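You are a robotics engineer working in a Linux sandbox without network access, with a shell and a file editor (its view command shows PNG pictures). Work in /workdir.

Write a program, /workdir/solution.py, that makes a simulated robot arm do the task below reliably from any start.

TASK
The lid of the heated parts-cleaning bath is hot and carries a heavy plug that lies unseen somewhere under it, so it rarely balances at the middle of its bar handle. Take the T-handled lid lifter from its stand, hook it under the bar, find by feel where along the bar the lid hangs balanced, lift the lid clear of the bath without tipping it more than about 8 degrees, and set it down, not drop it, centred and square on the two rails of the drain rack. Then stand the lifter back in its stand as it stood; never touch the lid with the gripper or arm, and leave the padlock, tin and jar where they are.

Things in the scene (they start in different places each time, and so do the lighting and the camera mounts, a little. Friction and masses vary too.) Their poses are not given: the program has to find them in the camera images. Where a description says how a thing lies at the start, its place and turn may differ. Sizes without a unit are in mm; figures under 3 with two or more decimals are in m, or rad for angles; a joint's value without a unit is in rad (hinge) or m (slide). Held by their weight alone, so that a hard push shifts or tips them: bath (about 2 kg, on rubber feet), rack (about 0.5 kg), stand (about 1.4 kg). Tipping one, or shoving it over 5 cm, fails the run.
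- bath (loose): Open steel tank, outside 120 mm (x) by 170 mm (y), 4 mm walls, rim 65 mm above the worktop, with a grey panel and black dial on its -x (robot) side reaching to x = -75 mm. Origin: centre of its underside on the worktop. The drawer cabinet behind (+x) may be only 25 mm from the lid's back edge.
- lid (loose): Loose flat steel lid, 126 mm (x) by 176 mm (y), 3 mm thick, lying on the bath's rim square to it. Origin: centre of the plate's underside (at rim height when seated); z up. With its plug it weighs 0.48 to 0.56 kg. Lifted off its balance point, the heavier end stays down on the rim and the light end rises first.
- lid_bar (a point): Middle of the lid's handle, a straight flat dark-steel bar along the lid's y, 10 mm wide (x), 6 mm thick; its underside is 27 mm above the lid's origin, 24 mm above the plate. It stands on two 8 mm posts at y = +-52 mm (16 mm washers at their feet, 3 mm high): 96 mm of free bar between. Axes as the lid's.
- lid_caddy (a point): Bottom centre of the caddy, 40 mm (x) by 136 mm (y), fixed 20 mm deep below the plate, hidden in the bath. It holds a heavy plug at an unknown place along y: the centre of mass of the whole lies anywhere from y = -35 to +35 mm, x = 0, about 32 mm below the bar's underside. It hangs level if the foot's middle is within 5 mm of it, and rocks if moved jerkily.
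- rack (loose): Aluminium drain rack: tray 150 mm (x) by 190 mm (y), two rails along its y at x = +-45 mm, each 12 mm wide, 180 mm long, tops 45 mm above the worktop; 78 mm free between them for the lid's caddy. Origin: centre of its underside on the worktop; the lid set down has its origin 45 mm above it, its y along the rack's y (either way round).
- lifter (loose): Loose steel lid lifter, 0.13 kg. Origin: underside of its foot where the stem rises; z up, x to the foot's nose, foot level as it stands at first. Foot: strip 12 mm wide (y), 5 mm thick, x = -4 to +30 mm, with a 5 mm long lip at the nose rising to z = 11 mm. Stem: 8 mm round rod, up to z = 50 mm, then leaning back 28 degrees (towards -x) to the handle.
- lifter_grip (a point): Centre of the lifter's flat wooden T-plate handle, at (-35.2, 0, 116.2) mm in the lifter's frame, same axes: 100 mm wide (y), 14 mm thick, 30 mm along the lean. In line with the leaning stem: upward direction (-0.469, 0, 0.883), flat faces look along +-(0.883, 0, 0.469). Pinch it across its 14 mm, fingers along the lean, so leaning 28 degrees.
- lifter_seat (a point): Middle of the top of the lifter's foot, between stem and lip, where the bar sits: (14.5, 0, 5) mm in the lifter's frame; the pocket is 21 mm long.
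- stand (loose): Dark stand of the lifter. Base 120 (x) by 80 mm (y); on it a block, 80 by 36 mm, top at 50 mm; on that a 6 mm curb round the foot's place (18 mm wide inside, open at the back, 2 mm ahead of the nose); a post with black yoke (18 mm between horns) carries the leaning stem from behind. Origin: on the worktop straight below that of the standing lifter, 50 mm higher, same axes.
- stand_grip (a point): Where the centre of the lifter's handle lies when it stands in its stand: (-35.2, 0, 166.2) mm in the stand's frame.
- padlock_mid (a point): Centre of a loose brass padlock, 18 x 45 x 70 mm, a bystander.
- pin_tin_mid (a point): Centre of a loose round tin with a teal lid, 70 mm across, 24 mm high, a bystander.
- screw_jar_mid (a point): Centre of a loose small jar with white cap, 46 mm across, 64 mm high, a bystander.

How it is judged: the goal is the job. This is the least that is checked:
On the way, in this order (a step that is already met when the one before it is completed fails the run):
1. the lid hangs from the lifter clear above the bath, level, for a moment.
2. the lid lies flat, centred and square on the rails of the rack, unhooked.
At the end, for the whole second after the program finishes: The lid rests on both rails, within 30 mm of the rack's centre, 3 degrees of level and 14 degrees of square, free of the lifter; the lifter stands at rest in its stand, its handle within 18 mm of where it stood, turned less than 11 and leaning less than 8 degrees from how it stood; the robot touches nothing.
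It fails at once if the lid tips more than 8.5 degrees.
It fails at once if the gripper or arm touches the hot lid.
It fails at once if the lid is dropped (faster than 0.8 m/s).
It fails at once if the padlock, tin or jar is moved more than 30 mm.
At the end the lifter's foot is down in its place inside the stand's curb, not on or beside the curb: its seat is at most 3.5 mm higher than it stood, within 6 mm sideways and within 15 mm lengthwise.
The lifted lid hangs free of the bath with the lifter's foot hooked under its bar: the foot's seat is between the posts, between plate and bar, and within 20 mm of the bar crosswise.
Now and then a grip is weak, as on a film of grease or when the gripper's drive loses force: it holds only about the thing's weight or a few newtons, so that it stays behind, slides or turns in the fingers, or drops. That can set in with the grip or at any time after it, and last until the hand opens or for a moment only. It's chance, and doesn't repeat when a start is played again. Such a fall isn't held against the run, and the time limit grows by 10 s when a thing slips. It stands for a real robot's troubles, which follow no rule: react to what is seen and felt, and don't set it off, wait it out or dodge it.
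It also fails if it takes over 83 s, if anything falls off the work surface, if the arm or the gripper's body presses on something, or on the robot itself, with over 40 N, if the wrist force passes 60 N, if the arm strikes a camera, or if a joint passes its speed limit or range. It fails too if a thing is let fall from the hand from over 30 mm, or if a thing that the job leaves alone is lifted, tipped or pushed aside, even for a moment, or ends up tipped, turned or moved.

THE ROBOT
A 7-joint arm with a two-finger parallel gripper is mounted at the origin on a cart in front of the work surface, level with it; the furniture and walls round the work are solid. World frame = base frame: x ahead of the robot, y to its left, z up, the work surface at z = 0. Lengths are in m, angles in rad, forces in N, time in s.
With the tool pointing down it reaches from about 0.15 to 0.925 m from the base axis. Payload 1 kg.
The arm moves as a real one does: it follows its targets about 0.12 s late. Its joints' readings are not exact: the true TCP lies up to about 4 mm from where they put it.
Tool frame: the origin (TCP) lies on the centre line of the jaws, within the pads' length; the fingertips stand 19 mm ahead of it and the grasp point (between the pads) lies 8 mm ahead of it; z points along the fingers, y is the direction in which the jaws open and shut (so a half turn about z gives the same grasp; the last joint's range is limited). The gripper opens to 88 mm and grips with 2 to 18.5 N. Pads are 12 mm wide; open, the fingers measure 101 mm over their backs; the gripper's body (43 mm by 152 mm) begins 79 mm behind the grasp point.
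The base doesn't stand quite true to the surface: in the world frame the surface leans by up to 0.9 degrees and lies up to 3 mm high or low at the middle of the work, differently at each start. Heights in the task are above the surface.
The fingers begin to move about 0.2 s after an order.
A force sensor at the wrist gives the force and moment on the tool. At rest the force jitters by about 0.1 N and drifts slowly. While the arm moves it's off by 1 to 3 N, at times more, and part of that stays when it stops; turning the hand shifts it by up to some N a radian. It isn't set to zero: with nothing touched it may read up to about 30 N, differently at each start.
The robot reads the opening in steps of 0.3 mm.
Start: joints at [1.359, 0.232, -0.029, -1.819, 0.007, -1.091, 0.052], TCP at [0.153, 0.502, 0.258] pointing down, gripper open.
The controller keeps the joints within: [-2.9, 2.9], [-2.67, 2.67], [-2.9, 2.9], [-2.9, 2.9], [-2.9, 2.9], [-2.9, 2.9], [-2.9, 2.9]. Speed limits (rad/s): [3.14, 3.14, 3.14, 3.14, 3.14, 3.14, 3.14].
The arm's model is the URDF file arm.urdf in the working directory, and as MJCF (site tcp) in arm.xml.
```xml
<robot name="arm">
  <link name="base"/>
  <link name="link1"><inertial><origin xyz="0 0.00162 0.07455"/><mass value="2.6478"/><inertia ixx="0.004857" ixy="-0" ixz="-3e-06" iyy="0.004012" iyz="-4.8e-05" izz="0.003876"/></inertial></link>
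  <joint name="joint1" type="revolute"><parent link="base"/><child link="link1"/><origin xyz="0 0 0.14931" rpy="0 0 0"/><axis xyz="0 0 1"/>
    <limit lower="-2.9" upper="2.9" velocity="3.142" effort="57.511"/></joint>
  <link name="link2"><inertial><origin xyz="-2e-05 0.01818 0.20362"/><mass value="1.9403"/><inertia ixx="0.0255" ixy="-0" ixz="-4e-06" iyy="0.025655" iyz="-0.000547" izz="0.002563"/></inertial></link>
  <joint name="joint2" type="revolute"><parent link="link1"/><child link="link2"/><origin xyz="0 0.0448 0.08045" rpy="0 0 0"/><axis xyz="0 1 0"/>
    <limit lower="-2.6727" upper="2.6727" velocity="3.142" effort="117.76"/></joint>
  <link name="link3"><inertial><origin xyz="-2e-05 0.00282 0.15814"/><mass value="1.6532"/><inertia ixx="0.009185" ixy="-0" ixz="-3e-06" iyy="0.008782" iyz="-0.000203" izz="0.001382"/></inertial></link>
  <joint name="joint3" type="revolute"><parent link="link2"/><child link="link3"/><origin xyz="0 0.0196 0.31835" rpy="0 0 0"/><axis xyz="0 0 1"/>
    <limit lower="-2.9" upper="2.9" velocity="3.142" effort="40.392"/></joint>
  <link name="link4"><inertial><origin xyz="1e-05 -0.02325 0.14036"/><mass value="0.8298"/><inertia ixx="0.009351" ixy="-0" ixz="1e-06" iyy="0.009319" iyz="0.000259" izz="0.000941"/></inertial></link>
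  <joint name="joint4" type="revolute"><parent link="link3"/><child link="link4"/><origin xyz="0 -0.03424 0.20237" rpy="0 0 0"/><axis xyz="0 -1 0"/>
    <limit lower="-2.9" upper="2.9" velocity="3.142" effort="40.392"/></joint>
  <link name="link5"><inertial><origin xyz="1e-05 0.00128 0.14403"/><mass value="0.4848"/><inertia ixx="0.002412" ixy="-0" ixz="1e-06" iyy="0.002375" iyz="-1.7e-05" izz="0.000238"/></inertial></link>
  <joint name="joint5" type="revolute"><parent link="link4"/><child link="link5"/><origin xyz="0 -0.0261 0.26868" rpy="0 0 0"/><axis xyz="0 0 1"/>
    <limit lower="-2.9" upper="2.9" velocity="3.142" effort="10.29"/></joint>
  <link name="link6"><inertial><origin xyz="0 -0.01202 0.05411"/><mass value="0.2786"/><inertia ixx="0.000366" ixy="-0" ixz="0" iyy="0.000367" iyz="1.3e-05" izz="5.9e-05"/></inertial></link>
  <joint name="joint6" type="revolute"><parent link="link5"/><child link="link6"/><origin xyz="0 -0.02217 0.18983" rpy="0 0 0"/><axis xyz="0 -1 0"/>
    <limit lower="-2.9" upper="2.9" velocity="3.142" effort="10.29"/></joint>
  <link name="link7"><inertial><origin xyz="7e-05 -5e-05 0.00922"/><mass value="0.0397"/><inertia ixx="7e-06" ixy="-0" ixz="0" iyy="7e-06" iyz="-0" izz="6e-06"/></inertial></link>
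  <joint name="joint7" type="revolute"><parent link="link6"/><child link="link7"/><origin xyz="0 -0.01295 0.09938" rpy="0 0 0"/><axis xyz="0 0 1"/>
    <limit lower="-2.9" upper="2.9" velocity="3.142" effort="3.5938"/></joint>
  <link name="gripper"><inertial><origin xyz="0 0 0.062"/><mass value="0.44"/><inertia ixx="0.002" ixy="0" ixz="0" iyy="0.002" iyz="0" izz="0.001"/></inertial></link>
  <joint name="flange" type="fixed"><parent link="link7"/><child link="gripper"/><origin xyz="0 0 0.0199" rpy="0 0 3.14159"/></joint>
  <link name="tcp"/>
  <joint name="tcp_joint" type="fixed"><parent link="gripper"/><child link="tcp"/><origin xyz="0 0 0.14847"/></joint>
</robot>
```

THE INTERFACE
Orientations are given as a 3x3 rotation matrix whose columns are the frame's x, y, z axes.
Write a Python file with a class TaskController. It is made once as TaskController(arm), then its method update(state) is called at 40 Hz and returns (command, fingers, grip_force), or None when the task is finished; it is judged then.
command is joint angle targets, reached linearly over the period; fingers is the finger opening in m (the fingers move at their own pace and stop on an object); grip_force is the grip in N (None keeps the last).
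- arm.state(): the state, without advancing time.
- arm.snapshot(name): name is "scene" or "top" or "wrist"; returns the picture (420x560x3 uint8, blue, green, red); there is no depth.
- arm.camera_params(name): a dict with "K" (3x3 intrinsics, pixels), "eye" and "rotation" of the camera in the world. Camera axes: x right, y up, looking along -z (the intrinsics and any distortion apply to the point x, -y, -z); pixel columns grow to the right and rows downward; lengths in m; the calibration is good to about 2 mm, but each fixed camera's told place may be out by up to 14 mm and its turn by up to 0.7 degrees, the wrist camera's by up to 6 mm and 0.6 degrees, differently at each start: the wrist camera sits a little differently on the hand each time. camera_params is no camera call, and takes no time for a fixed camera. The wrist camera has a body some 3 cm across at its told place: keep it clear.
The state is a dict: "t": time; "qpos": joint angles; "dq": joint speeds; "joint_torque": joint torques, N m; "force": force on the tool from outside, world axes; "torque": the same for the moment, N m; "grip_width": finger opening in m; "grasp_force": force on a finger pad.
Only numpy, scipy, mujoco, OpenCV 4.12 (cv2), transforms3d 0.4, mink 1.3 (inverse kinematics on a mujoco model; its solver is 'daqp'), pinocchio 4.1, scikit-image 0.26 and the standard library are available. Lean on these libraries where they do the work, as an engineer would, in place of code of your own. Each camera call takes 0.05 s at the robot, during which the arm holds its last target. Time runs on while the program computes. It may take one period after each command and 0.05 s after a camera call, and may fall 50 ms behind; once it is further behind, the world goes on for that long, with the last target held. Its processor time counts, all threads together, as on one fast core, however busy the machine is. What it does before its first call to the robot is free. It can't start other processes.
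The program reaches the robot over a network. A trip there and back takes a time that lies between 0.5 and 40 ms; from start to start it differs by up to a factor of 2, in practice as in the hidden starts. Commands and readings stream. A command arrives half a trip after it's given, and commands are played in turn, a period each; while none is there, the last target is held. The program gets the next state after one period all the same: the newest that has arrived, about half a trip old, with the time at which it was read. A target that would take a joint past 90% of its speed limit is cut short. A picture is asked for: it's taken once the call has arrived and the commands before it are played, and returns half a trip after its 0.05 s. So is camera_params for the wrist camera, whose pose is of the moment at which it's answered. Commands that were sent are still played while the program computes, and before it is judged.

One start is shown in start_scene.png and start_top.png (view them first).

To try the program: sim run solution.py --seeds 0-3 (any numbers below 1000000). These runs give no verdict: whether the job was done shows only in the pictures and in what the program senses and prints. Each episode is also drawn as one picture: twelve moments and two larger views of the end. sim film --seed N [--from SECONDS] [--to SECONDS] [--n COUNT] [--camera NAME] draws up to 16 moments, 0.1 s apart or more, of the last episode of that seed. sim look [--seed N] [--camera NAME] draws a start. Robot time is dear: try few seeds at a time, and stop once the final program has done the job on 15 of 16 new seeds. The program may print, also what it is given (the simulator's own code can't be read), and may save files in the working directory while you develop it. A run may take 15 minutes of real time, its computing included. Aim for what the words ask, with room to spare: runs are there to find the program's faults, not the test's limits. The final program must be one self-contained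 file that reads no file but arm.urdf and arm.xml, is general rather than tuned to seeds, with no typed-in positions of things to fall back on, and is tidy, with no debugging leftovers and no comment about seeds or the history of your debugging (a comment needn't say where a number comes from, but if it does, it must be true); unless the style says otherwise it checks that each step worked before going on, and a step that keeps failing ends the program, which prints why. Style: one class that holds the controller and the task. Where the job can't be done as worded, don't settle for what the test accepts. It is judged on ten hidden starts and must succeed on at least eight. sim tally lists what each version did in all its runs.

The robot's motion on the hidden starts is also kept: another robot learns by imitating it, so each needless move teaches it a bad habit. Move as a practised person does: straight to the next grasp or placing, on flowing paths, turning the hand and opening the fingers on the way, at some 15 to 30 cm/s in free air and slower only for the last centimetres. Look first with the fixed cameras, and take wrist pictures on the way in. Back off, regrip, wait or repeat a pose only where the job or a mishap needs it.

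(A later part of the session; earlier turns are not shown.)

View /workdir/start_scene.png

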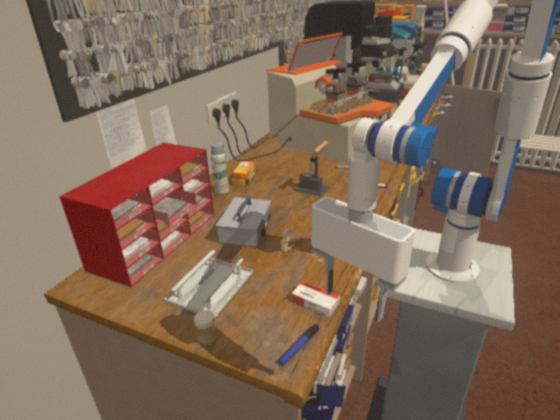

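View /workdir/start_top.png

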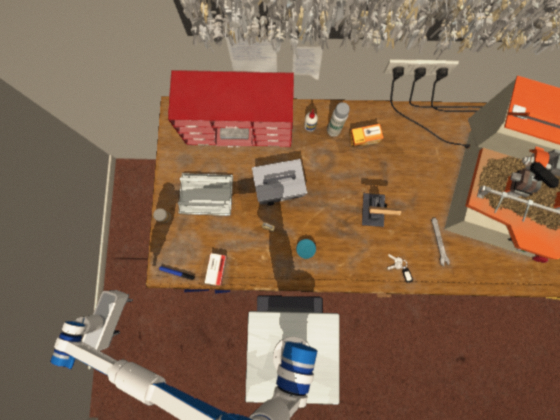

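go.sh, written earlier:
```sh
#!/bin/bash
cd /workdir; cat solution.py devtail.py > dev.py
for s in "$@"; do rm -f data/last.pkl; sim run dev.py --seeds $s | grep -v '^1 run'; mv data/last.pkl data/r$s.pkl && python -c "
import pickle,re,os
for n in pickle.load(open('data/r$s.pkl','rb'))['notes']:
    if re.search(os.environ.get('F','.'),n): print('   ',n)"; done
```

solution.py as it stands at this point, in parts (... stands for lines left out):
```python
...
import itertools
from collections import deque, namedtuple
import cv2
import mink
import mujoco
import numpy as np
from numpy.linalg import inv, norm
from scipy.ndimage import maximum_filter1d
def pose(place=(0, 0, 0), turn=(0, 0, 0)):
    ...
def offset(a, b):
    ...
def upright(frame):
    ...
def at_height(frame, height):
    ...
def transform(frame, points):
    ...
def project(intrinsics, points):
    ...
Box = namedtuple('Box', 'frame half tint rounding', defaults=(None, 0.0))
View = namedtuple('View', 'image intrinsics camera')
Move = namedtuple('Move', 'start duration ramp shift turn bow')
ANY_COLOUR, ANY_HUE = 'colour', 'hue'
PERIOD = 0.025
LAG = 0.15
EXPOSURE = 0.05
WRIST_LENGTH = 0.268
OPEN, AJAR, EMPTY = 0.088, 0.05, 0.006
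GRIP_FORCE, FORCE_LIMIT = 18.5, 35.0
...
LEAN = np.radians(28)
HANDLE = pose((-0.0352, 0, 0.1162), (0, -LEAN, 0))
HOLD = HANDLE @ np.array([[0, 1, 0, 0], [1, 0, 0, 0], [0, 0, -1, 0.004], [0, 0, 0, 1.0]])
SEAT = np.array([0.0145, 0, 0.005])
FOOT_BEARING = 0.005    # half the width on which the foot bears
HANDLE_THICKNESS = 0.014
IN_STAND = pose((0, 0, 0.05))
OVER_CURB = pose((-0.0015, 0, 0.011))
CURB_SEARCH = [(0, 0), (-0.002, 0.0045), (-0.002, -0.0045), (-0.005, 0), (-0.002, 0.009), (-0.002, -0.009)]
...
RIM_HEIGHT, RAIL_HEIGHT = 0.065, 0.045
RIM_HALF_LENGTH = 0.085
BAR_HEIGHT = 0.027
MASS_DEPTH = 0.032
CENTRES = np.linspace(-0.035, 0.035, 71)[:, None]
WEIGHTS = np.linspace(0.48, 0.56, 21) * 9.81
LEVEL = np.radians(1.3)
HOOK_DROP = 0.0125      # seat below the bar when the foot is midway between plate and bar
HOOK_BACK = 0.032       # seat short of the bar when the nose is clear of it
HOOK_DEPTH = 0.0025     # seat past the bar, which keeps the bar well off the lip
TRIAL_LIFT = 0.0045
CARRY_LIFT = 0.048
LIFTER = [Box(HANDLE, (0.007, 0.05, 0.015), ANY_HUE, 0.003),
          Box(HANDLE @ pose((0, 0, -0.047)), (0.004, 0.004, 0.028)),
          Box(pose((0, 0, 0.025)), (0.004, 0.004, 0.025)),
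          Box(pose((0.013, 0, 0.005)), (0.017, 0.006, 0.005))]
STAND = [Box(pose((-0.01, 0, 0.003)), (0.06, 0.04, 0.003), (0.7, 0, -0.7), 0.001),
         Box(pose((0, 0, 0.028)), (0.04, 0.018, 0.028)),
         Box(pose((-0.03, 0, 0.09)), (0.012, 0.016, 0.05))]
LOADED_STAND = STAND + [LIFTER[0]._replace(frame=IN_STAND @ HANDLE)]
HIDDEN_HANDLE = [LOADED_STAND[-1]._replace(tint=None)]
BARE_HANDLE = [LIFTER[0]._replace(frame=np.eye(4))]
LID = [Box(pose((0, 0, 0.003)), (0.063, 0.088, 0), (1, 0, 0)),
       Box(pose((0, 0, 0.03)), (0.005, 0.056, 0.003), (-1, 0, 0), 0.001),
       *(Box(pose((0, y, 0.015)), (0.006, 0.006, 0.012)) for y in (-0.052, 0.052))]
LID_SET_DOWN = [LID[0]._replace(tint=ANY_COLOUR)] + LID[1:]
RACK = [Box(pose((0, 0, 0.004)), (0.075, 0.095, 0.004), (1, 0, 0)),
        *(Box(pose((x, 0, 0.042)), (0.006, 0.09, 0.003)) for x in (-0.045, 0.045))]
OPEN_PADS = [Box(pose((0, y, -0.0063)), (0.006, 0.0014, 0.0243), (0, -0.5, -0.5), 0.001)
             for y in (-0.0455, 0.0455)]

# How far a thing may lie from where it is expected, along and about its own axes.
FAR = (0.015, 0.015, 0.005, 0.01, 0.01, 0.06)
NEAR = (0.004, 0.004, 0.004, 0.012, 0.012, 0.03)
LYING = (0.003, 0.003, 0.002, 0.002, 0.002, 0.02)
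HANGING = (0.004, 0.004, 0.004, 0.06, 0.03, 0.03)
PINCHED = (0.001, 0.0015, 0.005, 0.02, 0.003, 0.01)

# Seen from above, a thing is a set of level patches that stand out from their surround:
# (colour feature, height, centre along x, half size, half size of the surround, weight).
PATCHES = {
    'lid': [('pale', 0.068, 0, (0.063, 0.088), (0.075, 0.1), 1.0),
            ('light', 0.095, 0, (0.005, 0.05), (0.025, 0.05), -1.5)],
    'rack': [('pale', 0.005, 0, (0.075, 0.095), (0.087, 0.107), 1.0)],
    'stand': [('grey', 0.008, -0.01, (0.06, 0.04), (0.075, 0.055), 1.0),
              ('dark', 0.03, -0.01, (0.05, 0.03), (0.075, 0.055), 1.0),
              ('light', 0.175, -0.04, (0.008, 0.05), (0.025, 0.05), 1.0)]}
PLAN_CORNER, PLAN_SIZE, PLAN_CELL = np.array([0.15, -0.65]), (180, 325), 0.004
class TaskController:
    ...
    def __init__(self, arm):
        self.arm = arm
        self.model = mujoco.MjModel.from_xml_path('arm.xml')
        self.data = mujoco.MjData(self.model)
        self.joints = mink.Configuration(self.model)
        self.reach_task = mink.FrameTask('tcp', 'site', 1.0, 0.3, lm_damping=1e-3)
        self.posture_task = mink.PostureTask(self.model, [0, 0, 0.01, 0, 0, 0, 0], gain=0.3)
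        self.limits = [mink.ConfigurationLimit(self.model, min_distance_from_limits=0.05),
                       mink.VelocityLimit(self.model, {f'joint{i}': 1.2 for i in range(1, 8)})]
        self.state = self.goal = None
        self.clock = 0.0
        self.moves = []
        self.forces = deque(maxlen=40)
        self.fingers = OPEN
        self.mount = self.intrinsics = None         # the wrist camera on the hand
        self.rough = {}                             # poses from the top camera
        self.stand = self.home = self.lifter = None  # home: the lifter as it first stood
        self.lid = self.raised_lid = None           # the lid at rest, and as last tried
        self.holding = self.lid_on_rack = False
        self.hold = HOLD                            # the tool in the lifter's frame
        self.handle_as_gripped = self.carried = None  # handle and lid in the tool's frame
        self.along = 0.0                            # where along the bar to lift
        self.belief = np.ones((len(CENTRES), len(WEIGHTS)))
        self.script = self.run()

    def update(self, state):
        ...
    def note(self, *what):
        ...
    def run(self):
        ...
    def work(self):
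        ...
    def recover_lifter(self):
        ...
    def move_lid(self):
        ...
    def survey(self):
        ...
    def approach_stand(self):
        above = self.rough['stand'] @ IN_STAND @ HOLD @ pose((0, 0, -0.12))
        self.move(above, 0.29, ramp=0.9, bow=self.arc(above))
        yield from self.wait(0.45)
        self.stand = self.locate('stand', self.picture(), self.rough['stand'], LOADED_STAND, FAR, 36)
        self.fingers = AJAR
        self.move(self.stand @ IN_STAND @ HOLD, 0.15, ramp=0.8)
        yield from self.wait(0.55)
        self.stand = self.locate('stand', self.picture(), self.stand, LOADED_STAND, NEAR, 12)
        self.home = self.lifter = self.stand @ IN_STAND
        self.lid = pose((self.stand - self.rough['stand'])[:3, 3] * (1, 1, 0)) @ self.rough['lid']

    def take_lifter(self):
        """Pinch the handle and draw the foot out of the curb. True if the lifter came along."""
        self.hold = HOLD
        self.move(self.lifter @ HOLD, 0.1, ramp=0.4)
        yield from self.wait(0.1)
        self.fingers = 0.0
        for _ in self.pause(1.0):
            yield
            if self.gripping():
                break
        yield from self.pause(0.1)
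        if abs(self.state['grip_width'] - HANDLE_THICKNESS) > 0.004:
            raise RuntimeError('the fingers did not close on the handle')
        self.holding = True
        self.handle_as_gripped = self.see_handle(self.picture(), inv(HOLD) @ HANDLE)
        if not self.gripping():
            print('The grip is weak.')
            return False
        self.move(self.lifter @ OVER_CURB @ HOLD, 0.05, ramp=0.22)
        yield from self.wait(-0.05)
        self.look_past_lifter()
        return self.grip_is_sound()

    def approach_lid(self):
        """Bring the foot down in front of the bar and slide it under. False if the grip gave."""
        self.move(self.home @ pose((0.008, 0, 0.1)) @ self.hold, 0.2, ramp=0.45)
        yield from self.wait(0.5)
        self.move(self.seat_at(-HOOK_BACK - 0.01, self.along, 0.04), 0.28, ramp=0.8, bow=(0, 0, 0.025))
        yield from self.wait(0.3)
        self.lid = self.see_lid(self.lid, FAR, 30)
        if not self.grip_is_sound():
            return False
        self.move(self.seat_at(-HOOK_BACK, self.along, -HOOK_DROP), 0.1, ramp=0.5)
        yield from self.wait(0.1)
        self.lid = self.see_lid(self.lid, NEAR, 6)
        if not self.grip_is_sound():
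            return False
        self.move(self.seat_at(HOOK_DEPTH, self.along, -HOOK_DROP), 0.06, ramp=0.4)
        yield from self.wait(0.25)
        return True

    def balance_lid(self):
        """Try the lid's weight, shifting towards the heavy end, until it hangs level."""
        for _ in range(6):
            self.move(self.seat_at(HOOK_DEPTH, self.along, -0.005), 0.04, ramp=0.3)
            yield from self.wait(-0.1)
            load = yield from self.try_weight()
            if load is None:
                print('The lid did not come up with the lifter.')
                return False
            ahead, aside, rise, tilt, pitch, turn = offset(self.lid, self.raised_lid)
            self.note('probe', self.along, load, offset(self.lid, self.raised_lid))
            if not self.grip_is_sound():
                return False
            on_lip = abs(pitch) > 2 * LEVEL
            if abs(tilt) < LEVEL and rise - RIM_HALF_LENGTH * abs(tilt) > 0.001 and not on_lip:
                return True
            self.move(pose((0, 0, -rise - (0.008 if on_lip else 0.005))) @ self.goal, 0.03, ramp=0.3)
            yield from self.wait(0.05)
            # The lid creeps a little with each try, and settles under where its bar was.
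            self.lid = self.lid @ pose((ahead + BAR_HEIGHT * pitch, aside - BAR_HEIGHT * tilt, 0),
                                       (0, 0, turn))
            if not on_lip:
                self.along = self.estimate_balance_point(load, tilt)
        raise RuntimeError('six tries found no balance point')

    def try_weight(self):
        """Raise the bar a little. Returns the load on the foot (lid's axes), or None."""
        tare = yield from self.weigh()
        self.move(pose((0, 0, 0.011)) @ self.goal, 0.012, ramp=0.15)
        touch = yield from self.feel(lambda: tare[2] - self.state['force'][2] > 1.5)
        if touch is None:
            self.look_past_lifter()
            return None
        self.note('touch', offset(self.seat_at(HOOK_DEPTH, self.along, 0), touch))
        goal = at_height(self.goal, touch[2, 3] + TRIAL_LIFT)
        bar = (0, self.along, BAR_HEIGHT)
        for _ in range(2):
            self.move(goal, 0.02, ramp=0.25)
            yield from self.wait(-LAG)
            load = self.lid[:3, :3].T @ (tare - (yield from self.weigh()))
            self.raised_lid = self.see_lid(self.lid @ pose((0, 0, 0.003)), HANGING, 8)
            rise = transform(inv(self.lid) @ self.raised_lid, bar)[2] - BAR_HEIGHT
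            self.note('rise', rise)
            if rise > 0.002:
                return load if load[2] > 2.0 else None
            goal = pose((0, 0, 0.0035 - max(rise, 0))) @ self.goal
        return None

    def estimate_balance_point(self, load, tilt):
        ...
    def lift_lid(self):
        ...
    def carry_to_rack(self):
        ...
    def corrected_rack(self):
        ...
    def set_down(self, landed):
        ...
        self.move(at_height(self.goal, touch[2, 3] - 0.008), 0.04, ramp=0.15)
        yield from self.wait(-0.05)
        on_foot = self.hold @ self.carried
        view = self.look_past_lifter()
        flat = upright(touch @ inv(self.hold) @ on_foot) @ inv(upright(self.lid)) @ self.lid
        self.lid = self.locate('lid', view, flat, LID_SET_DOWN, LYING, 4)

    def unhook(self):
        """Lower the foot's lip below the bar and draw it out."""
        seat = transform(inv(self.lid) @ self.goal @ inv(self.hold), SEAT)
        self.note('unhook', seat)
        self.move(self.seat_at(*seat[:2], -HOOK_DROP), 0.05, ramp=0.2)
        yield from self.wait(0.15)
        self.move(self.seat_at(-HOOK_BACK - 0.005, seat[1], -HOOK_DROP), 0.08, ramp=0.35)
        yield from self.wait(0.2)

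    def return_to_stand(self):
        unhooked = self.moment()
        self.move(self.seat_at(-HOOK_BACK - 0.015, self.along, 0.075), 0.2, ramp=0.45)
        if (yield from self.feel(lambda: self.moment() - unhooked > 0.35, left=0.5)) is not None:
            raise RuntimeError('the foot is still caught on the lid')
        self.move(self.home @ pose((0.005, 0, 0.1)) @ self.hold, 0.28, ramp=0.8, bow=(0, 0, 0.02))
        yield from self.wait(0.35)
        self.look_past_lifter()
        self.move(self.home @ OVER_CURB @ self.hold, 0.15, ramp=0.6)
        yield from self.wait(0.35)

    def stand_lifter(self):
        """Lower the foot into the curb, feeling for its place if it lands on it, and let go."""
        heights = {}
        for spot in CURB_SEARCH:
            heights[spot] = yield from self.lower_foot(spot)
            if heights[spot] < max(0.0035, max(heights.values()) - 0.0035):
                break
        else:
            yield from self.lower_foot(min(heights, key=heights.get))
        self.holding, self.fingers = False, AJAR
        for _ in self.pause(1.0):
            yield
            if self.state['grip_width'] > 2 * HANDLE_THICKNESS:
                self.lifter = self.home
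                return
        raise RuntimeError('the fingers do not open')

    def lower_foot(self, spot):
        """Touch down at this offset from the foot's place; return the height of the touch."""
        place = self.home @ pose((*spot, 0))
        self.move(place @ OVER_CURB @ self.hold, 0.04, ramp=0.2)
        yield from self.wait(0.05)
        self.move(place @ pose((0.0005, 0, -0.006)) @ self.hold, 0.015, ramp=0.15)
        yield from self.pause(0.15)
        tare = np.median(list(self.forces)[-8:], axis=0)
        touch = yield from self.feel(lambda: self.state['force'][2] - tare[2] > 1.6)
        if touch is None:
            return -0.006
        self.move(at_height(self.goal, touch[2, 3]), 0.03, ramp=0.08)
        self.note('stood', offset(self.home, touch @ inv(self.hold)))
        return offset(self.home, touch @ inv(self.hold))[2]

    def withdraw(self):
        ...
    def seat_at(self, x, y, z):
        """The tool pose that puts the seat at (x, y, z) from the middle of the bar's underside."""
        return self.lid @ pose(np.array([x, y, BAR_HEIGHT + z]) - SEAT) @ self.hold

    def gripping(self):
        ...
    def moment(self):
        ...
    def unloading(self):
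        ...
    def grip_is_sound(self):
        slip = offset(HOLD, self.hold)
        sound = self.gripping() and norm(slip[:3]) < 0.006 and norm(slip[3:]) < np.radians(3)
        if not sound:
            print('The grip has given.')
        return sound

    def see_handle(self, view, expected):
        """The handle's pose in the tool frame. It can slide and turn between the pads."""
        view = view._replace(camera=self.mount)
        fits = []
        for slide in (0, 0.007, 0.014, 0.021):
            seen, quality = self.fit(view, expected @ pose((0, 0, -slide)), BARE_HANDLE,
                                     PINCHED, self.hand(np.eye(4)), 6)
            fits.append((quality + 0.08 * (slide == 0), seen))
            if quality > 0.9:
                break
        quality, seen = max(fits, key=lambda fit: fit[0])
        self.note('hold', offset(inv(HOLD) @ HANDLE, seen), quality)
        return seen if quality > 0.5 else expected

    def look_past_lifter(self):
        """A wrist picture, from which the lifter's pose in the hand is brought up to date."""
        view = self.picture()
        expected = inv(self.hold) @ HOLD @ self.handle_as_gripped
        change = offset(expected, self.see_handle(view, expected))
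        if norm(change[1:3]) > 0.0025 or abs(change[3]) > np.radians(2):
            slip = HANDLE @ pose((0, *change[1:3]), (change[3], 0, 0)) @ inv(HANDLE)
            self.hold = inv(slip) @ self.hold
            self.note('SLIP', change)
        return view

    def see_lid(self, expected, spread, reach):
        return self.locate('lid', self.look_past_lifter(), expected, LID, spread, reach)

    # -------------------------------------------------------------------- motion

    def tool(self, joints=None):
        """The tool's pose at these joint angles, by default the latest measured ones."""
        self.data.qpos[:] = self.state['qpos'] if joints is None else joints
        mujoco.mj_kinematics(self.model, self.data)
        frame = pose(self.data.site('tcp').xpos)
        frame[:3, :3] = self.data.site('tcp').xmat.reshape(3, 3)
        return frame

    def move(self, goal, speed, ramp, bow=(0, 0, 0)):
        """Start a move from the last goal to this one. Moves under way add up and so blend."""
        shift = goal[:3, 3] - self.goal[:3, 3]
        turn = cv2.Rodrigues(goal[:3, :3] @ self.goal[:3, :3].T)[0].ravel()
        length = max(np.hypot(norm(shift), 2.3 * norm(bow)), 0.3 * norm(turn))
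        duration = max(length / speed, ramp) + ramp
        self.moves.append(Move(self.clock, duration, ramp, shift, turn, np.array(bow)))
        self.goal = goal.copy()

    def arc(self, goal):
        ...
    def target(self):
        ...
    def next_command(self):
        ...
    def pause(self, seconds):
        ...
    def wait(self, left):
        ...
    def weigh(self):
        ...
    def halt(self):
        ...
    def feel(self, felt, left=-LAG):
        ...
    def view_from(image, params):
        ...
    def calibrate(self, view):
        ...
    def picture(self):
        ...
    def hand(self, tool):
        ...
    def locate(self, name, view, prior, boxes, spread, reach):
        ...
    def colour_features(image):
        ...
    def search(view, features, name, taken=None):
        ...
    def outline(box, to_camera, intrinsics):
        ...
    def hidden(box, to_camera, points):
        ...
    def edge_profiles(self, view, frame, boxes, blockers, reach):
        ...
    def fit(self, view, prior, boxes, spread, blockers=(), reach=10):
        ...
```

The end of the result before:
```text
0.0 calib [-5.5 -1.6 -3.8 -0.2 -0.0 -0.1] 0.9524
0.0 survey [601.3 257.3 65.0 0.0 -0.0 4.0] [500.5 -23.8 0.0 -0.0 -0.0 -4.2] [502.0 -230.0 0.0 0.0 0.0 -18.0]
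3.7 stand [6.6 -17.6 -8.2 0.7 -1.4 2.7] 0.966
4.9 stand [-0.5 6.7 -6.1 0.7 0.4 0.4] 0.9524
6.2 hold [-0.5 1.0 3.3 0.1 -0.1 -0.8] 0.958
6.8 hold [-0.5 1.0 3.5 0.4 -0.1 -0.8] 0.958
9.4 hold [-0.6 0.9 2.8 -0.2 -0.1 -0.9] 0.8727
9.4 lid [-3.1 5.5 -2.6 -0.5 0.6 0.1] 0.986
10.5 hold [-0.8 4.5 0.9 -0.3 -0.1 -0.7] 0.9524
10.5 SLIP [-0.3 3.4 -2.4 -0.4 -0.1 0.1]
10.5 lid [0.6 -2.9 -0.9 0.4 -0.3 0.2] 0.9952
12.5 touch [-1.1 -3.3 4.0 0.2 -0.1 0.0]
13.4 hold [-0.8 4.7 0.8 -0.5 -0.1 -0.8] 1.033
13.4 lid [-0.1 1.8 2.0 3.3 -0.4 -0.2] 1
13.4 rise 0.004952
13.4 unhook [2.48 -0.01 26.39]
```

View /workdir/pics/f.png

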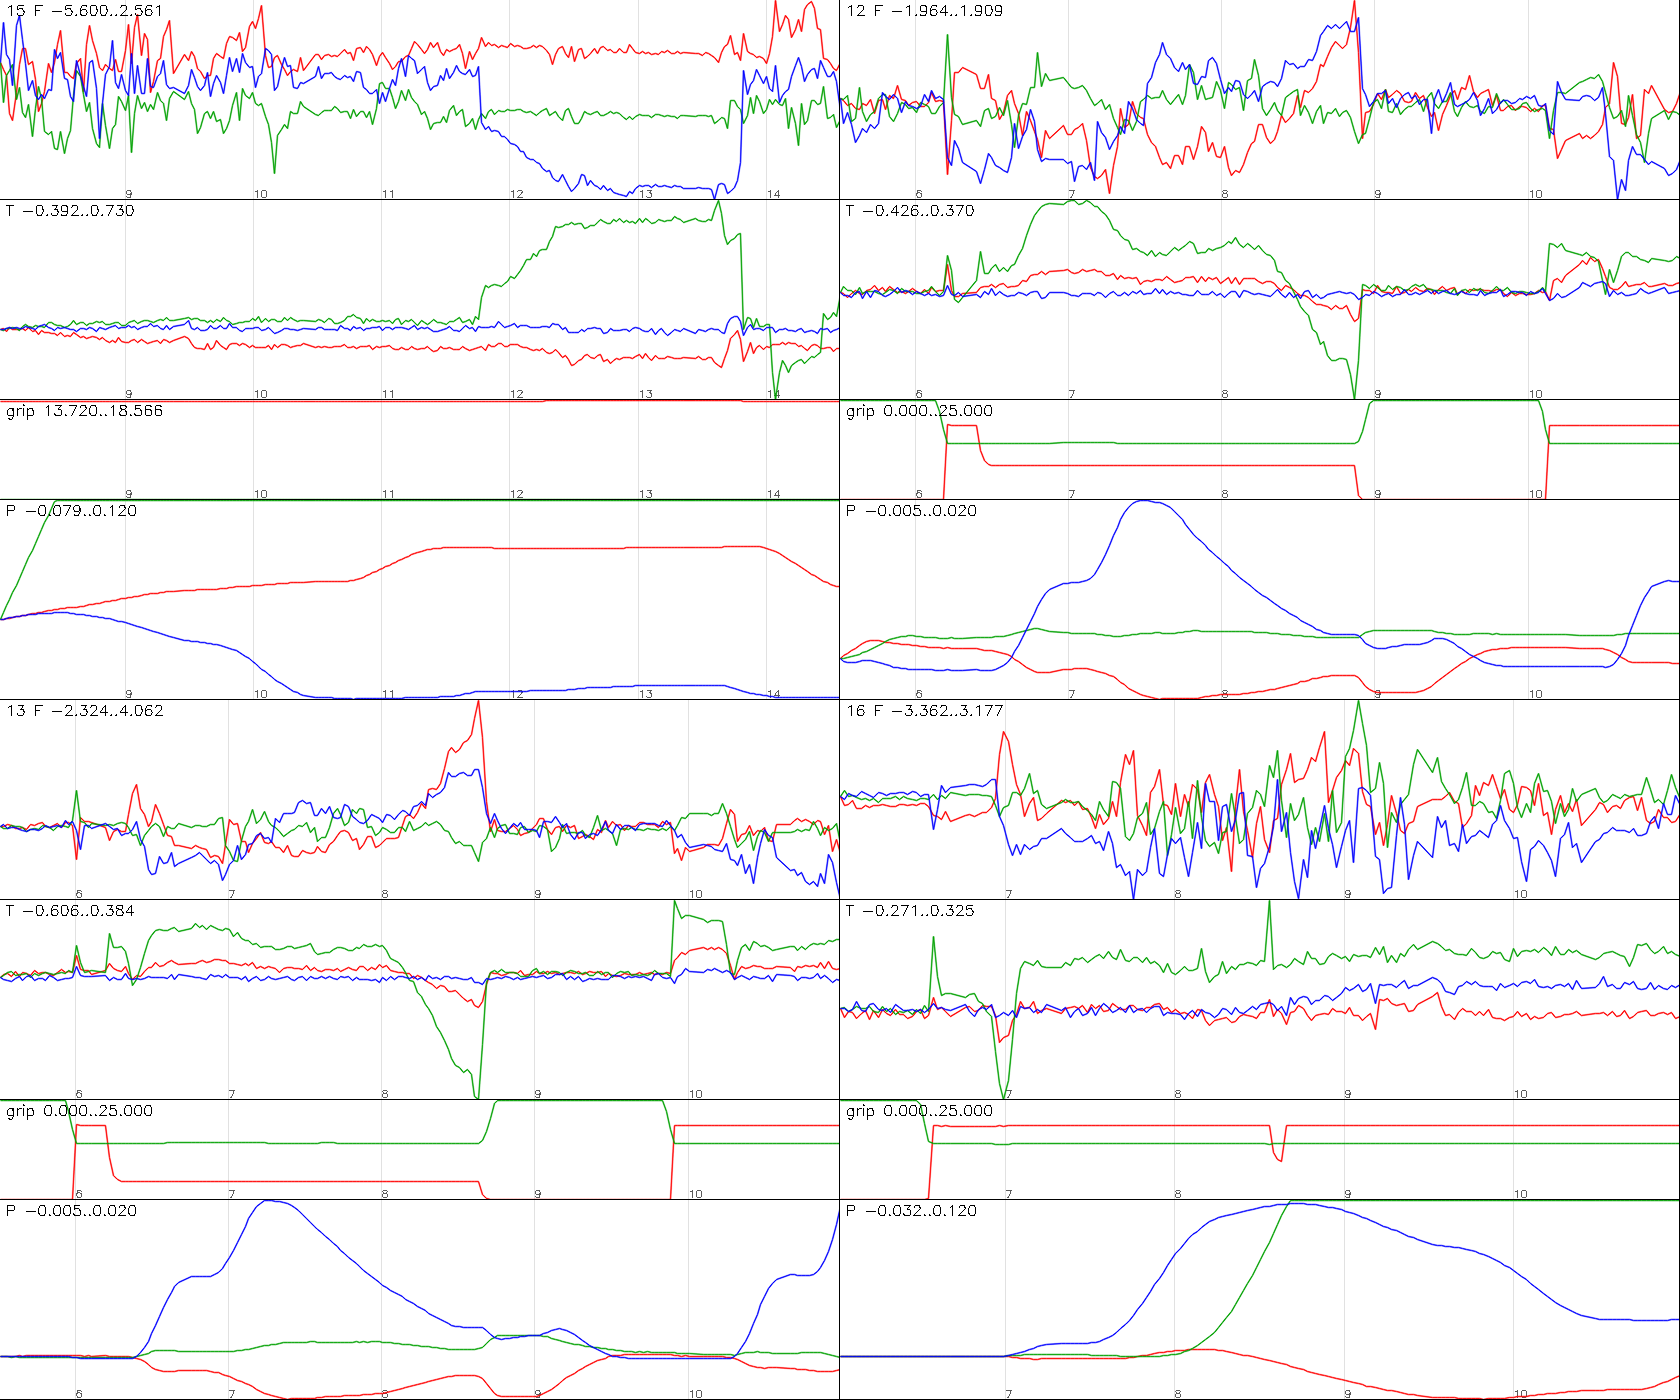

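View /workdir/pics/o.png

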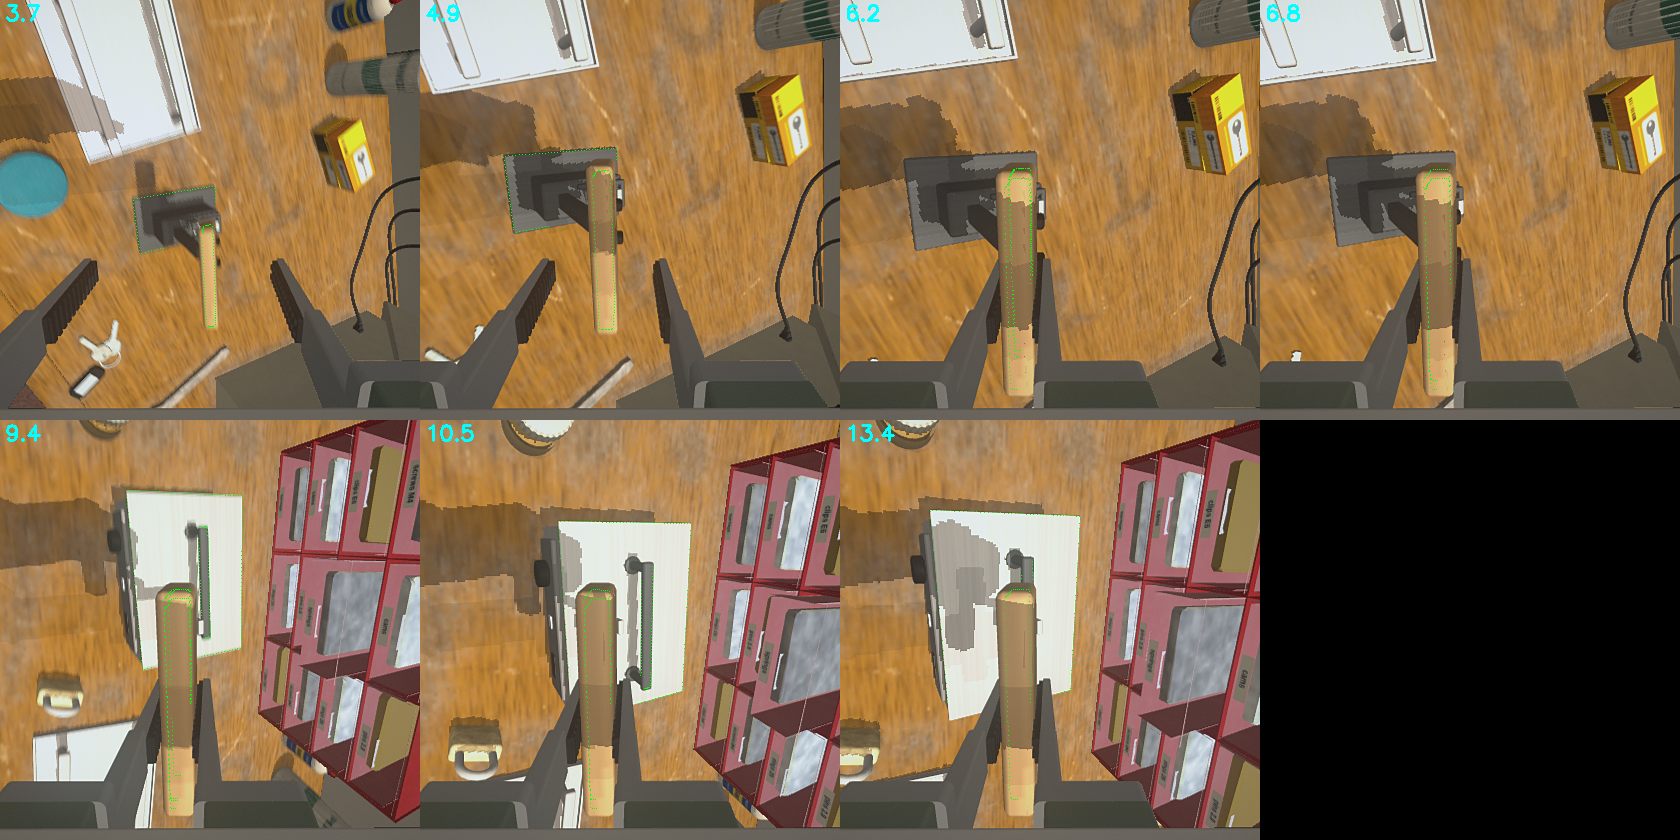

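```bash
cd /workdir; cat > t10.py <<'E'
from solution import *
import pickle,sys,time
np.set_printoptions(precision=1,suppress=True,linewidth=220)
c=TaskController(None);c.state={'grip_width':.014};hand=c.hand(np.eye(4));nom=inv(HOLD)@HANDLE
def score(v,T):
    P,N,s=c.edge_profiles(v,T,BARE_HANDLE,hand,1)
    s=np.sqrt(np.minimum(s[:,1:4].max(1),50)/50);end=abs(N[:,1])>.8
    near=end&(P[:,1]>0);far=end&(P[:,1]<0)
    return np.array([s[near].mean() if near.any() else 0,s[far].mean() if far.any() else np.nan,s[~end].mean()])
for sd in sys.argv[1:]:
    d=pickle.load(open(f'data/r{sd}.pkl','rb'));K=d['params'][1][1]['K'];ks=sorted({f[0] for f in d['fits'] if len(f[4])==1 and f[4][0][1]==(0.007, 0.05, 0.015) and f[7]<20})
    ref=None;out=[]
    for k in ks:
        v=View(cv2.GaussianBlur(np.float32(d['pics'][k][2]),(0,0),.7),K,d['mount'])
        if ref is None: ref=c.fit(v,nom,BARE_HANDLE,(.001,.003,.005,.005,.003,.01),hand,8)[0];print(sd,'ref',offset(nom,ref)*1e3)
        zs=np.arange(-3,25,.5);S=np.array([score(v,ref@pose((0,0,-z*1e-3))) for z in zs]);tot=np.nansum(S*[1,1,2],1)
        j=tot.argmax();out.append('%.1f:%.1f(%.2f/%.2f)'%(d['pics'][k][1],zs[j],tot[j],tot[abs(zs-zs[j])>2].max()))
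    print('   ',' '.join(out))
E
python t10.py 0 1 2 3 4 5 6 7 8 9 10 11 12 13 14 15 16
```

```text
0 ref [-0.   1.4  3.1  0.3 -0.6 -4.5]
    6.5:0.0(3.15/3.08) 9.8:-0.5(3.43/3.18) 10.9:0.0(3.88/3.34) 14.2:0.0(3.94/3.14) 17.9:0.0(3.89/2.96) 19.1:0.0(3.95/3.14) 24.1:-0.5(3.85/3.06) 26.6:0.5(2.97/2.23)
1 ref [ 0.1  1.3  3.  -0.9  1.6  4.6]
    6.7:0.0(3.58/2.84) 9.5:0.5(3.51/2.73) 10.6:0.5(3.46/3.00) 14.1:2.0(3.39/2.65) 17.9:2.5(3.23/2.71) 19.2:2.5(3.27/2.72) 23.4:2.0(3.81/2.86) 27.4:2.0(3.34/2.56)
2 ref [ 0.1  1.3  5.1 -0.   0.2 -1.2]
    6.7:0.0(3.72/2.94) 10.4:-0.5(3.74/2.86) 11.5:-0.5(3.33/3.11) 14.6:-0.5(3.38/3.08) 18.3:0.0(3.49/3.15) 19.6:-1.0(3.78/3.07) 24.9:-0.5(3.97/3.10) 27.6:0.0(3.28/2.43)
3 ref [-0.   1.3  2.6 -0.   0.5 -4.2]
    6.7:0.0(3.63/2.94) 8.9:0.5(3.69/3.06) 10.1:0.0(3.71/3.12) 13.5:0.5(3.88/3.57) 17.6:-0.5(3.87/3.08) 18.9:0.0(3.86/3.56) 23.1:0.0(3.80/3.15) 26.8:0.0(3.05/2.39)
4 ref [-0.4  0.2 -1.1 -0.1  0.4  1.3]
    6.2:0.0(3.64/2.73) 9.3:0.0(3.56/2.71) 10.4:0.0(3.76/2.84) 13.8:0.0(3.68/2.82) 17.6:0.0(3.70/2.84) 21.4:0.0(3.69/2.84) 22.7:0.0(3.71/2.84) 27.2:0.0(3.53/2.65) 29.8:0.0(3.12/2.23)
5 ref [-0.1  0.2 -0.8 -0.2  0.3 -0.5]
    6.3:1.5(3.48/2.79) 8.7:1.5(3.63/2.84) 9.8:1.5(3.66/2.91) 13.4:1.5(3.66/2.84) 14.7:1.5(3.67/2.83) 19.1:1.5(3.75/2.88) 22.9:1.5(2.94/2.29)
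6 ref [-0.   0.8  2.3 -0.1  0.3 -2. ]
    6.4:-0.5(3.36/2.91) 10.0:-0.5(3.81/2.99) 11.1:-0.5(3.71/3.07) 14.5:-0.5(3.84/2.96) 18.4:-0.5(3.83/2.94) 19.7:-0.5(3.69/2.98) 25.2:-0.5(3.72/3.01) 27.6:-0.5(3.50/2.64)
7 ref [-0.1  0.9  2.2 -0.3  0.1 -0.9]
    6.8:0.0(3.74/2.97) 9.8:0.0(3.63/2.89) 10.9:0.0(3.41/3.07) 14.3:0.0(3.28/2.91) 18.1:0.5(3.42/3.08) 19.4:0.0(3.54/3.04) 23.2:0.0(3.94/3.27) 27.2:0.5(3.25/2.36)
8 ref [ 0.1  0.4  2.5 -0.3  0.9 -0.8]
    6.3:0.0(3.64/3.40) 9.3:0.5(3.45/3.10) 10.4:0.5(3.54/2.99) 13.8:0.0(3.94/3.06) 17.6:0.0(3.94/3.05) 21.4:-0.5(3.95/3.19) 22.7:0.0(3.83/3.08) 26.9:0.0(3.84/3.09) 29.4:0.0(3.27/2.72)
9 ref [ 0.1  0.1  0.6 -0.2  0.7  0.8]
    6.6:0.0(3.38/2.53) 8.9:0.0(3.09/2.53) 10.0:0.0(3.24/2.77) 13.6:0.5(2.76/2.69) 17.7:0.5(2.89/2.63) 21.8:0.5(2.79/2.58) 23.1:0.0(2.92/2.49) 27.7:0.0(3.08/2.66) 31.6:0.0(3.24/2.48)
10 ref [-0.   0.4  1.2 -0.3  0.8  1.8]
    6.6:0.0(3.67/2.90) 7.1:0.0(3.65/2.90) 9.9:4.0(3.45/2.89) 10.8:4.0(3.79/3.34) 14.0:4.5(3.33/3.00) 17.1:4.5(3.37/3.04) 18.5:4.5(3.39/3.08) 23.1:4.0(3.59/3.03) 25.6:3.5(3.07/2.43)
11 ref [ 0.1  0.4  3.   0.1  0.1 -1.9]
    6.9:0.5(3.82/3.05) 7.5:0.5(3.72/2.91) 10.7:3.0(3.70/3.36) 11.7:3.5(3.65/3.22) 14.8:3.0(3.93/3.62) 18.1:3.5(3.89/3.18) 19.5:3.5(3.96/3.28) 23.8:0.0(3.66/3.65) 26.7:3.0(3.26/2.48)
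12 ref [ 0.   0.6  1.9 -0.9  1.7 -0.3]
    6.4:-0.5(3.62/2.95) 6.9:11.0(3.46/2.87) 10.3:0.0(3.50/3.04) 10.9:0.0(3.33/2.84) 12.6:-0.5(3.41/2.91) 13.6:-0.5(3.18/2.97) 16.9:-0.5(3.14/3.04) 20.3:-0.5(3.17/3.08) 23.5:-2.0(3.14/3.03) 24.9:-0.5(3.38/2.83) 29.9:-0.5(3.34/2.91) 34.0:-0.5(3.42/2.69)
13 ref [ 0.1  0.9  1.8  0.8 -1.4 -3. ]
    6.2:0.0(3.65/3.15) 6.7:9.5(3.52/2.89) 10.1:0.0(3.60/3.15) 10.6:0.0(3.25/2.95) 12.7:-0.5(3.50/2.87) 13.7:-0.5(3.78/2.94) 16.9:-0.5(3.57/2.97) 18.4:-0.5(3.37/3.00) 22.7:-0.5(3.83/2.88) 26.8:-0.5(3.21/2.38)
14 ref [ 0.   0.3  0.4 -0.2  1.1 -1.6]
    6.7:0.0(3.08/2.42) 7.3:0.0(3.00/2.32) 9.8:0.5(3.08/2.79) 10.9:0.5(3.18/2.85) 14.3:0.5(3.08/2.64) 17.5:0.5(3.13/2.63) 19.0:0.5(3.22/2.74) 23.1:0.0(3.62/2.69) 27.4:0.0(3.10/2.41)
15 ref [ -0.5   1.    3.3   0.2  -1.2 -13.1]
    6.2:0.0(2.73/2.33) 6.8:0.0(2.54/2.23) 9.4:0.0(2.60/2.07) 10.5:0.0(2.64/2.40) 13.4:0.5(3.00/2.26)
16 ref [ 0.1  0.7  3.4 -0.8  1.7  0.1]
    6.7:0.0(3.31/2.51) 7.3:0.0(3.32/2.51) 9.5:2.5(3.35/2.68) 10.5:2.5(3.40/2.76) 13.6:2.5(3.40/2.74) 16.8:2.5(3.42/2.49) 18.2:1.5(3.34/2.81) 22.6:2.0(3.42/2.50) 26.6:2.0(3.03/2.28)
```

```bash
cd /workdir; cat > ed.py <<'E'
s=open('solution.py').read()
def rep(a,b):
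    global s
    assert s.count(a)==1,(s.count(a),a)
    s=s.replace(a,b)
def between(a,b,new):
    global s
    i=s.index(a);j=s.index(b,i);s=s[:i]+new+s[j:]
def save(): open('solution.py','w').write(s)
E
cat > e1.py <<'E'
exec(open('ed.py').read())
rep("""        self.move(self.stand @ IN_STAND @ HOLD, 0.15, ramp=0.8)
        yield from self.wait(0.55)
        self.stand = self.locate('stand', self.picture(), self.stand, LOADED_STAND, NEAR, 12)
""","""        self.move(self.stand @ IN_STAND @ HOLD @ pose((0, 0, -0.014)), 0.17, ramp=0.6)
        yield from self.wait(0.05)
        self.stand = self.locate('stand', self.picture(), self.stand, LOADED_STAND, FAR, 20)
""")
rep("""        self.hold = HOLD
        self.move(self.lifter @ HOLD, 0.1, ramp=0.4)
        yield from self.wait(0.1)""","""        self.hold, self.felt_error = HOLD, 0.0
        self.move(self.lifter @ HOLD, 0.1, ramp=0.3)
        yield from self.wait(0.1)""")
rep("""        self.handle_as_gripped = self.see_handle(self.picture(), inv(HOLD) @ HANDLE)
""","""        self.handle = self.fit(self.picture()._replace(camera=self.mount), inv(HOLD) @ HANDLE,
                               BARE_HANDLE, GRIPPED, self.hand(np.eye(4)), 8)[0]
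        self.note('gripped', offset(inv(HOLD) @ HANDLE, self.handle))
""")
rep("""        self.move(self.seat_at(HOOK_DEPTH, self.along, -HOOK_DROP), 0.06, ramp=0.4)
        yield from self.wait(0.25)
""","""        self.move(self.seat_at(HOOK_DEPTH, self.along, -HOOK_DROP), 0.07, ramp=0.35)
""")
rep("""            self.move(self.seat_at(HOOK_DEPTH, self.along, -0.005), 0.04, ramp=0.3)
            yield from self.wait(-0.1)
""","""            yield from self.wait(-0.1)
""")
rep("self.move(pose((0, 0, -rise - (0.008 if on_lip else 0.005))) @ self.goal, 0.03, ramp=0.3)\n            yield from self.wait(0.05)","below = -0.008 if on_lip else -0.005\n            self.move(pose((0, 0, below - rise)) @ self.goal, 0.03, ramp=0.3)\n            yield from self.wait(0.05)")
rep("""                self.along = self.estimate_balance_point(load, tilt)
""","""                self.along = self.estimate_balance_point(load, tilt)
            self.move(self.seat_at(HOOK_DEPTH, self.along, below), 0.05, ramp=0.3)
""")
rep("""        self.move(pose((0, 0, 0.011)) @ self.goal, 0.012, ramp=0.15)
""","""        at_bar = self.seat_at(HOOK_DEPTH, self.along, 0)
        self.move(pose((0, 0, 0.007)) @ at_bar, 0.017, ramp=0.15)
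""")
rep("""        self.note('touch', offset(self.seat_at(HOOK_DEPTH, self.along, 0), touch))
""","""        self.felt_error += (touch - at_bar)[2, 3]
        self.note('touch', self.felt_error)
""")
between("    def unhook(self):","    def return_to_stand",'''    def unhook(self):
        """Lower the foot's lip below the bar and draw it out."""
        for drop in (HOOK_DROP, HOOK_DROP + 0.004):
            seat = transform(inv(self.lid) @ self.goal @ inv(self.hold), SEAT)
            self.note('unhook', seat)
            self.move(self.seat_at(*seat[:2], -drop), 0.05, ramp=0.2)
            yield from self.wait(0.1)
            self.move(self.seat_at(-HOOK_BACK - 0.005, seat[1], -drop), 0.08, ramp=0.35)
            yield from self.pause(0.2)
            free = self.moment()
            if (yield from self.feel(lambda: abs(self.moment() - free) > 0.25, left=0.2)) is None:
                return
            print('The foot catches on the lid.')
            yield from self.pause(LAG)
            self.lid = self.locate('lid', self.look_past_lifter(), self.lid, LID_SET_DOWN, NEAR, 15)
        raise RuntimeError('the foot does not come out from under the bar')

''')
rep("""        unhooked = self.moment()
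""","")
rep("""        if (yield from self.feel(lambda: self.moment() - unhooked > 0.35, left=0.5)) is not None:
            raise RuntimeError('the foot is still caught on the lid')
""","""        yield from self.wait(0.5)
""")
rep("""        self.move(self.home @ OVER_CURB @ self.hold, 0.15, ramp=0.6)
        yield from self.wait(0.35)
""","")
rep("""        heights = {}
        for spot in CURB_SEARCH:
            heights[spot] = yield from self.lower_foot(spot)
            if heights[spot] < max(0.0035, max(heights.values()) - 0.0035):
                break
        else:
            yield from self.lower_foot(min(heights, key=heights.get))
""","""        heights = {}
        if offset(self.home, self.goal @ inv(self.hold))[2] > 0.003:
            for spot in CURB_SEARCH:
                heights[spot] = yield from self.lower_foot(spot)
                if heights[spot] < max(0.0035, max(heights.values()) - 0.0035):
                    break
            else:
                yield from self.lower_foot(min(heights, key=heights.get))
""")
rep("""        self.move(place @ OVER_CURB @ self.hold, 0.04, ramp=0.2)
        yield from self.wait(0.05)
""","""        over = place @ OVER_CURB @ self.hold
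        self.move(over, 0.15, ramp=0.25 + 3.5 * norm((over - self.goal)[:3, 3]))
        yield from self.wait(0.1)
""")
rep("np.array([x, y, BAR_HEIGHT + z]) - SEAT) @ self.hold","np.array([x, y, BAR_HEIGHT + self.felt_error + z]) - SEAT) @ self.hold")
between("    def see_handle(","    def see_lid(",'''    def look_past_lifter(self):
        """A wrist picture, which also shows whether the handle has slid or turned in the hand."""
        picture = self.picture()
        view, hand = picture._replace(camera=self.mount), self.hand(np.eye(4))
        slides = np.arange(-0.004, 0.0201, 0.001)
        scores = np.array([self.handle_match(view, self.handle @ pose((0, 0, -slide)), hand)
                           for slide in slides])
        moved = scores.max() > scores[abs(slides) < 0.0015].max() + 0.15
        slip = pose((0, 0, -slides[scores.argmax()] * moved))
        seen = self.fit(view, self.handle @ slip, BARE_HANDLE, PINCHED, hand, 4)[0]
        change = offset(self.handle, seen)
        self.note('hold', change, slides[scores.argmax()], scores.max())
        if abs(change[3]) > np.radians(2):
            slip = pose((0, *change[1:3]), (change[3], 0, 0))
        self.handle = self.handle @ slip
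        self.hold = HANDLE @ inv(slip) @ inv(HANDLE) @ self.hold
        if norm(slip - np.eye(4)) > 0: self.note('SLIP', offset(np.eye(4), slip))
        return picture

    def handle_match(self, view, handle, hand):
        """How well the handle's two ends and its sides lie on edges at this pose."""
        points, normals, strength = self.edge_profiles(view, handle, BARE_HANDLE, hand, 1)
        support = np.sqrt(np.minimum(strength[:, 1:-1].max(1) / 50, 1))
        end, near = abs(normals[:, 1]) > 0.8, points[:, 1] > 0
        return sum(weight * support[part].mean()
                   for weight, part in ((1, end & near), (1, end & ~near), (2, ~end)) if part.any())

''')
rep("self.handle_as_gripped = self.carried = None  # handle","self.handle = self.carried = None           # handle")
rep("        self.along = 0.0 ","        self.felt_error = 0.0                       # how much higher the bar felt than it looked\n        self.along = 0.0 ")
rep("PINCHED = (0.001, 0.0015, 0.005,","GRIPPED = (0.001, 0.003, 0.005, 0.005, 0.003, 0.01)\nPINCHED = (0.001, 0.001, 0.002,")
save()
E
python e1.py; F='stand|gripped|touch|probe|hang|land|placed|stood|end|SLIP|Trace|unhook' ./go.sh 15 17 18 19 20 | grep -v drawn
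```

```text
seed 15: ran (29.51 s, 0.28 s of it while the program computed)
  peaks (forces smoothed over 0.04 s; joint_speed as a share of its limit): {'wrist_N': 11.51, 'joint_speed': 0.38}
  printed:
    Done: the lid is on the rack and the lifter in its stand.
    3.7 stand [6.6 -17.6 -8.2 0.7 -1.4 2.7] 0.9524
    5.0 stand [-1.2 7.5 -3.3 0.4 0.3 0.3] 0.9588
    6.1 gripped [-0.5 2.8 0.6 -0.1 0.0 -0.2]
    9.4 SLIP [0.0 0.0 3.0 0.0 0.0 0.0]
    12.7 touch 0.001374
    13.6 probe 0 [-0.01 -0.01 4.62] [0.5 1.7 4.1 2.6 -0.4 -0.7]
    15.7 touch 0.001315
    16.6 probe -0.01368 [0.06 -0.23 5.18] [1.4 1.7 3.3 -0.8 0.9 -0.8]
    18.1 hang [1.2 1.6 50.9 -1.2 1.0 -0.9]
    21.9 land -0.0007219
    22.3 placed [1.3 0.4 -0.3 -0.1 0.3 0.2]
    22.3 unhook [-0.32 -15.68 21.17]
    26.8 stood [-0.3 -0.1 2.5 -0.0 -0.0 -0.0]
    28.1 stand [-0.4 -0.5 2.1 -0.1 0.1 -0.2] 0.9857
    28.1 end [-1.2 2.3 0.6 -0.2 0.2 -0.0]
seed 17: ran (3.73 s, 0.34 s of it while the program computed)
  peaks (forces smoothed over 0.04 s; joint_speed as a share of its limit): {'wrist_N': 0.67, 'joint_speed': 0.28}
  printed:
    Stopped at 2.3 s: the wrist camera does not show the stand where it should be.
    2.4 stand [-11.1 13.5 -0.9 0.1 -0.0 0.6] 0.4121
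seed 18: ran (30.49 s, 0.28 s of it while the program computed)
  peaks (forces smoothed over 0.04 s; joint_speed as a share of its limit): {'wrist_N': 10.13, 'joint_speed': 0.39}
  printed:
    Done: the lid is on the rack and the lifter in its stand.
    3.9 stand [2.9 -17.4 -2.6 0.3 -1.8 -0.3] 0.9867
    5.2 stand [-0.0 3.4 2.2 -0.2 -0.2 -0.1] 0.9239
    6.3 gripped [0.1 0.4 0.4 -0.0 0.1 -0.2]
    11.8 touch 0.00122
    12.8 probe 0 [0.04 -0.04 4.02] [0.6 -1.7 3.5 -3.1 -0.2 0.2]
    15.0 touch 0.001438
    16.0 probe 0.02341 [-0.00 -0.20 5.01] [1.7 -1.3 3.3 -0.1 1.1 1.0]
    17.4 hang [0.9 -0.2 51.9 -2.3 0.7 -0.4]
    21.5 land 0.001491
    21.9 placed [1.0 -0.2 4.0 0.1 -0.1 1.5]
    21.9 unhook [0.83 23.82 18.17]
    27.8 stood [0.0 -0.3 -0.4 -0.0 -0.0 -0.0]
    29.1 stand [-0.3 -0.4 -1.3 0.0 0.1 0.1] 0.942
    29.1 end [-0.8 -0.3 0.5 0.1 0.3 -0.2]
seed 19: ran (29.48 s, 0.26 s of it while the program computed)
  peaks (forces smoothed over 0.04 s; joint_speed as a share of its limit): {'wrist_N': 11.3, 'joint_speed': 0.36}
  printed:
    Done: the lid is on the rack and the lifter in its stand.
    3.6 stand [1.5 -31.2 -9.2 0.1 -1.6 3.6] 0.8403
    4.9 stand [-2.7 7.1 3.1 0.5 -0.0 0.3] 0.9388
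    6.0 gripped [-0.0 0.3 2.0 -0.0 0.1 -0.1]
    11.5 touch -0.0003387
    12.5 probe 0 [-0.24 -0.35 4.27] [0.4 -2.0 4.0 -3.0 -0.2 0.6]
    14.7 touch -0.0001624
    15.6 probe 0.02135 [-0.19 0.00 5.12] [2.2 -0.7 2.1 0.1 0.3 1.1]
    17.1 hang [2.1 -0.4 50.0 -0.0 0.4 1.0]
    20.9 land -0.0003436
    21.3 placed [0.9 -0.2 1.9 0.4 0.1 -0.0]
    21.3 unhook [-0.52 22.32 18.77]
    26.8 stood [0.3 -0.1 -0.4 -0.0 -0.1 0.0]
    28.1 stand [-0.3 0.0 -0.1 -0.1 0.2 0.2] 1
    28.1 end [-1.0 -0.1 1.3 0.0 0.4 -0.3]
seed 20: ran (3.72 s, 0.28 s of it while the program computed)
  peaks (forces smoothed over 0.04 s; joint_speed as a share of its limit): {'wrist_N': 0.67, 'joint_speed': 0.35}
  printed:
    Stopped at 2.3 s: the wrist camera does not show the stand where it should be.
    2.4 stand [-11.9 24.0 -1.3 0.1 0.4 0.8] 0.3114
```

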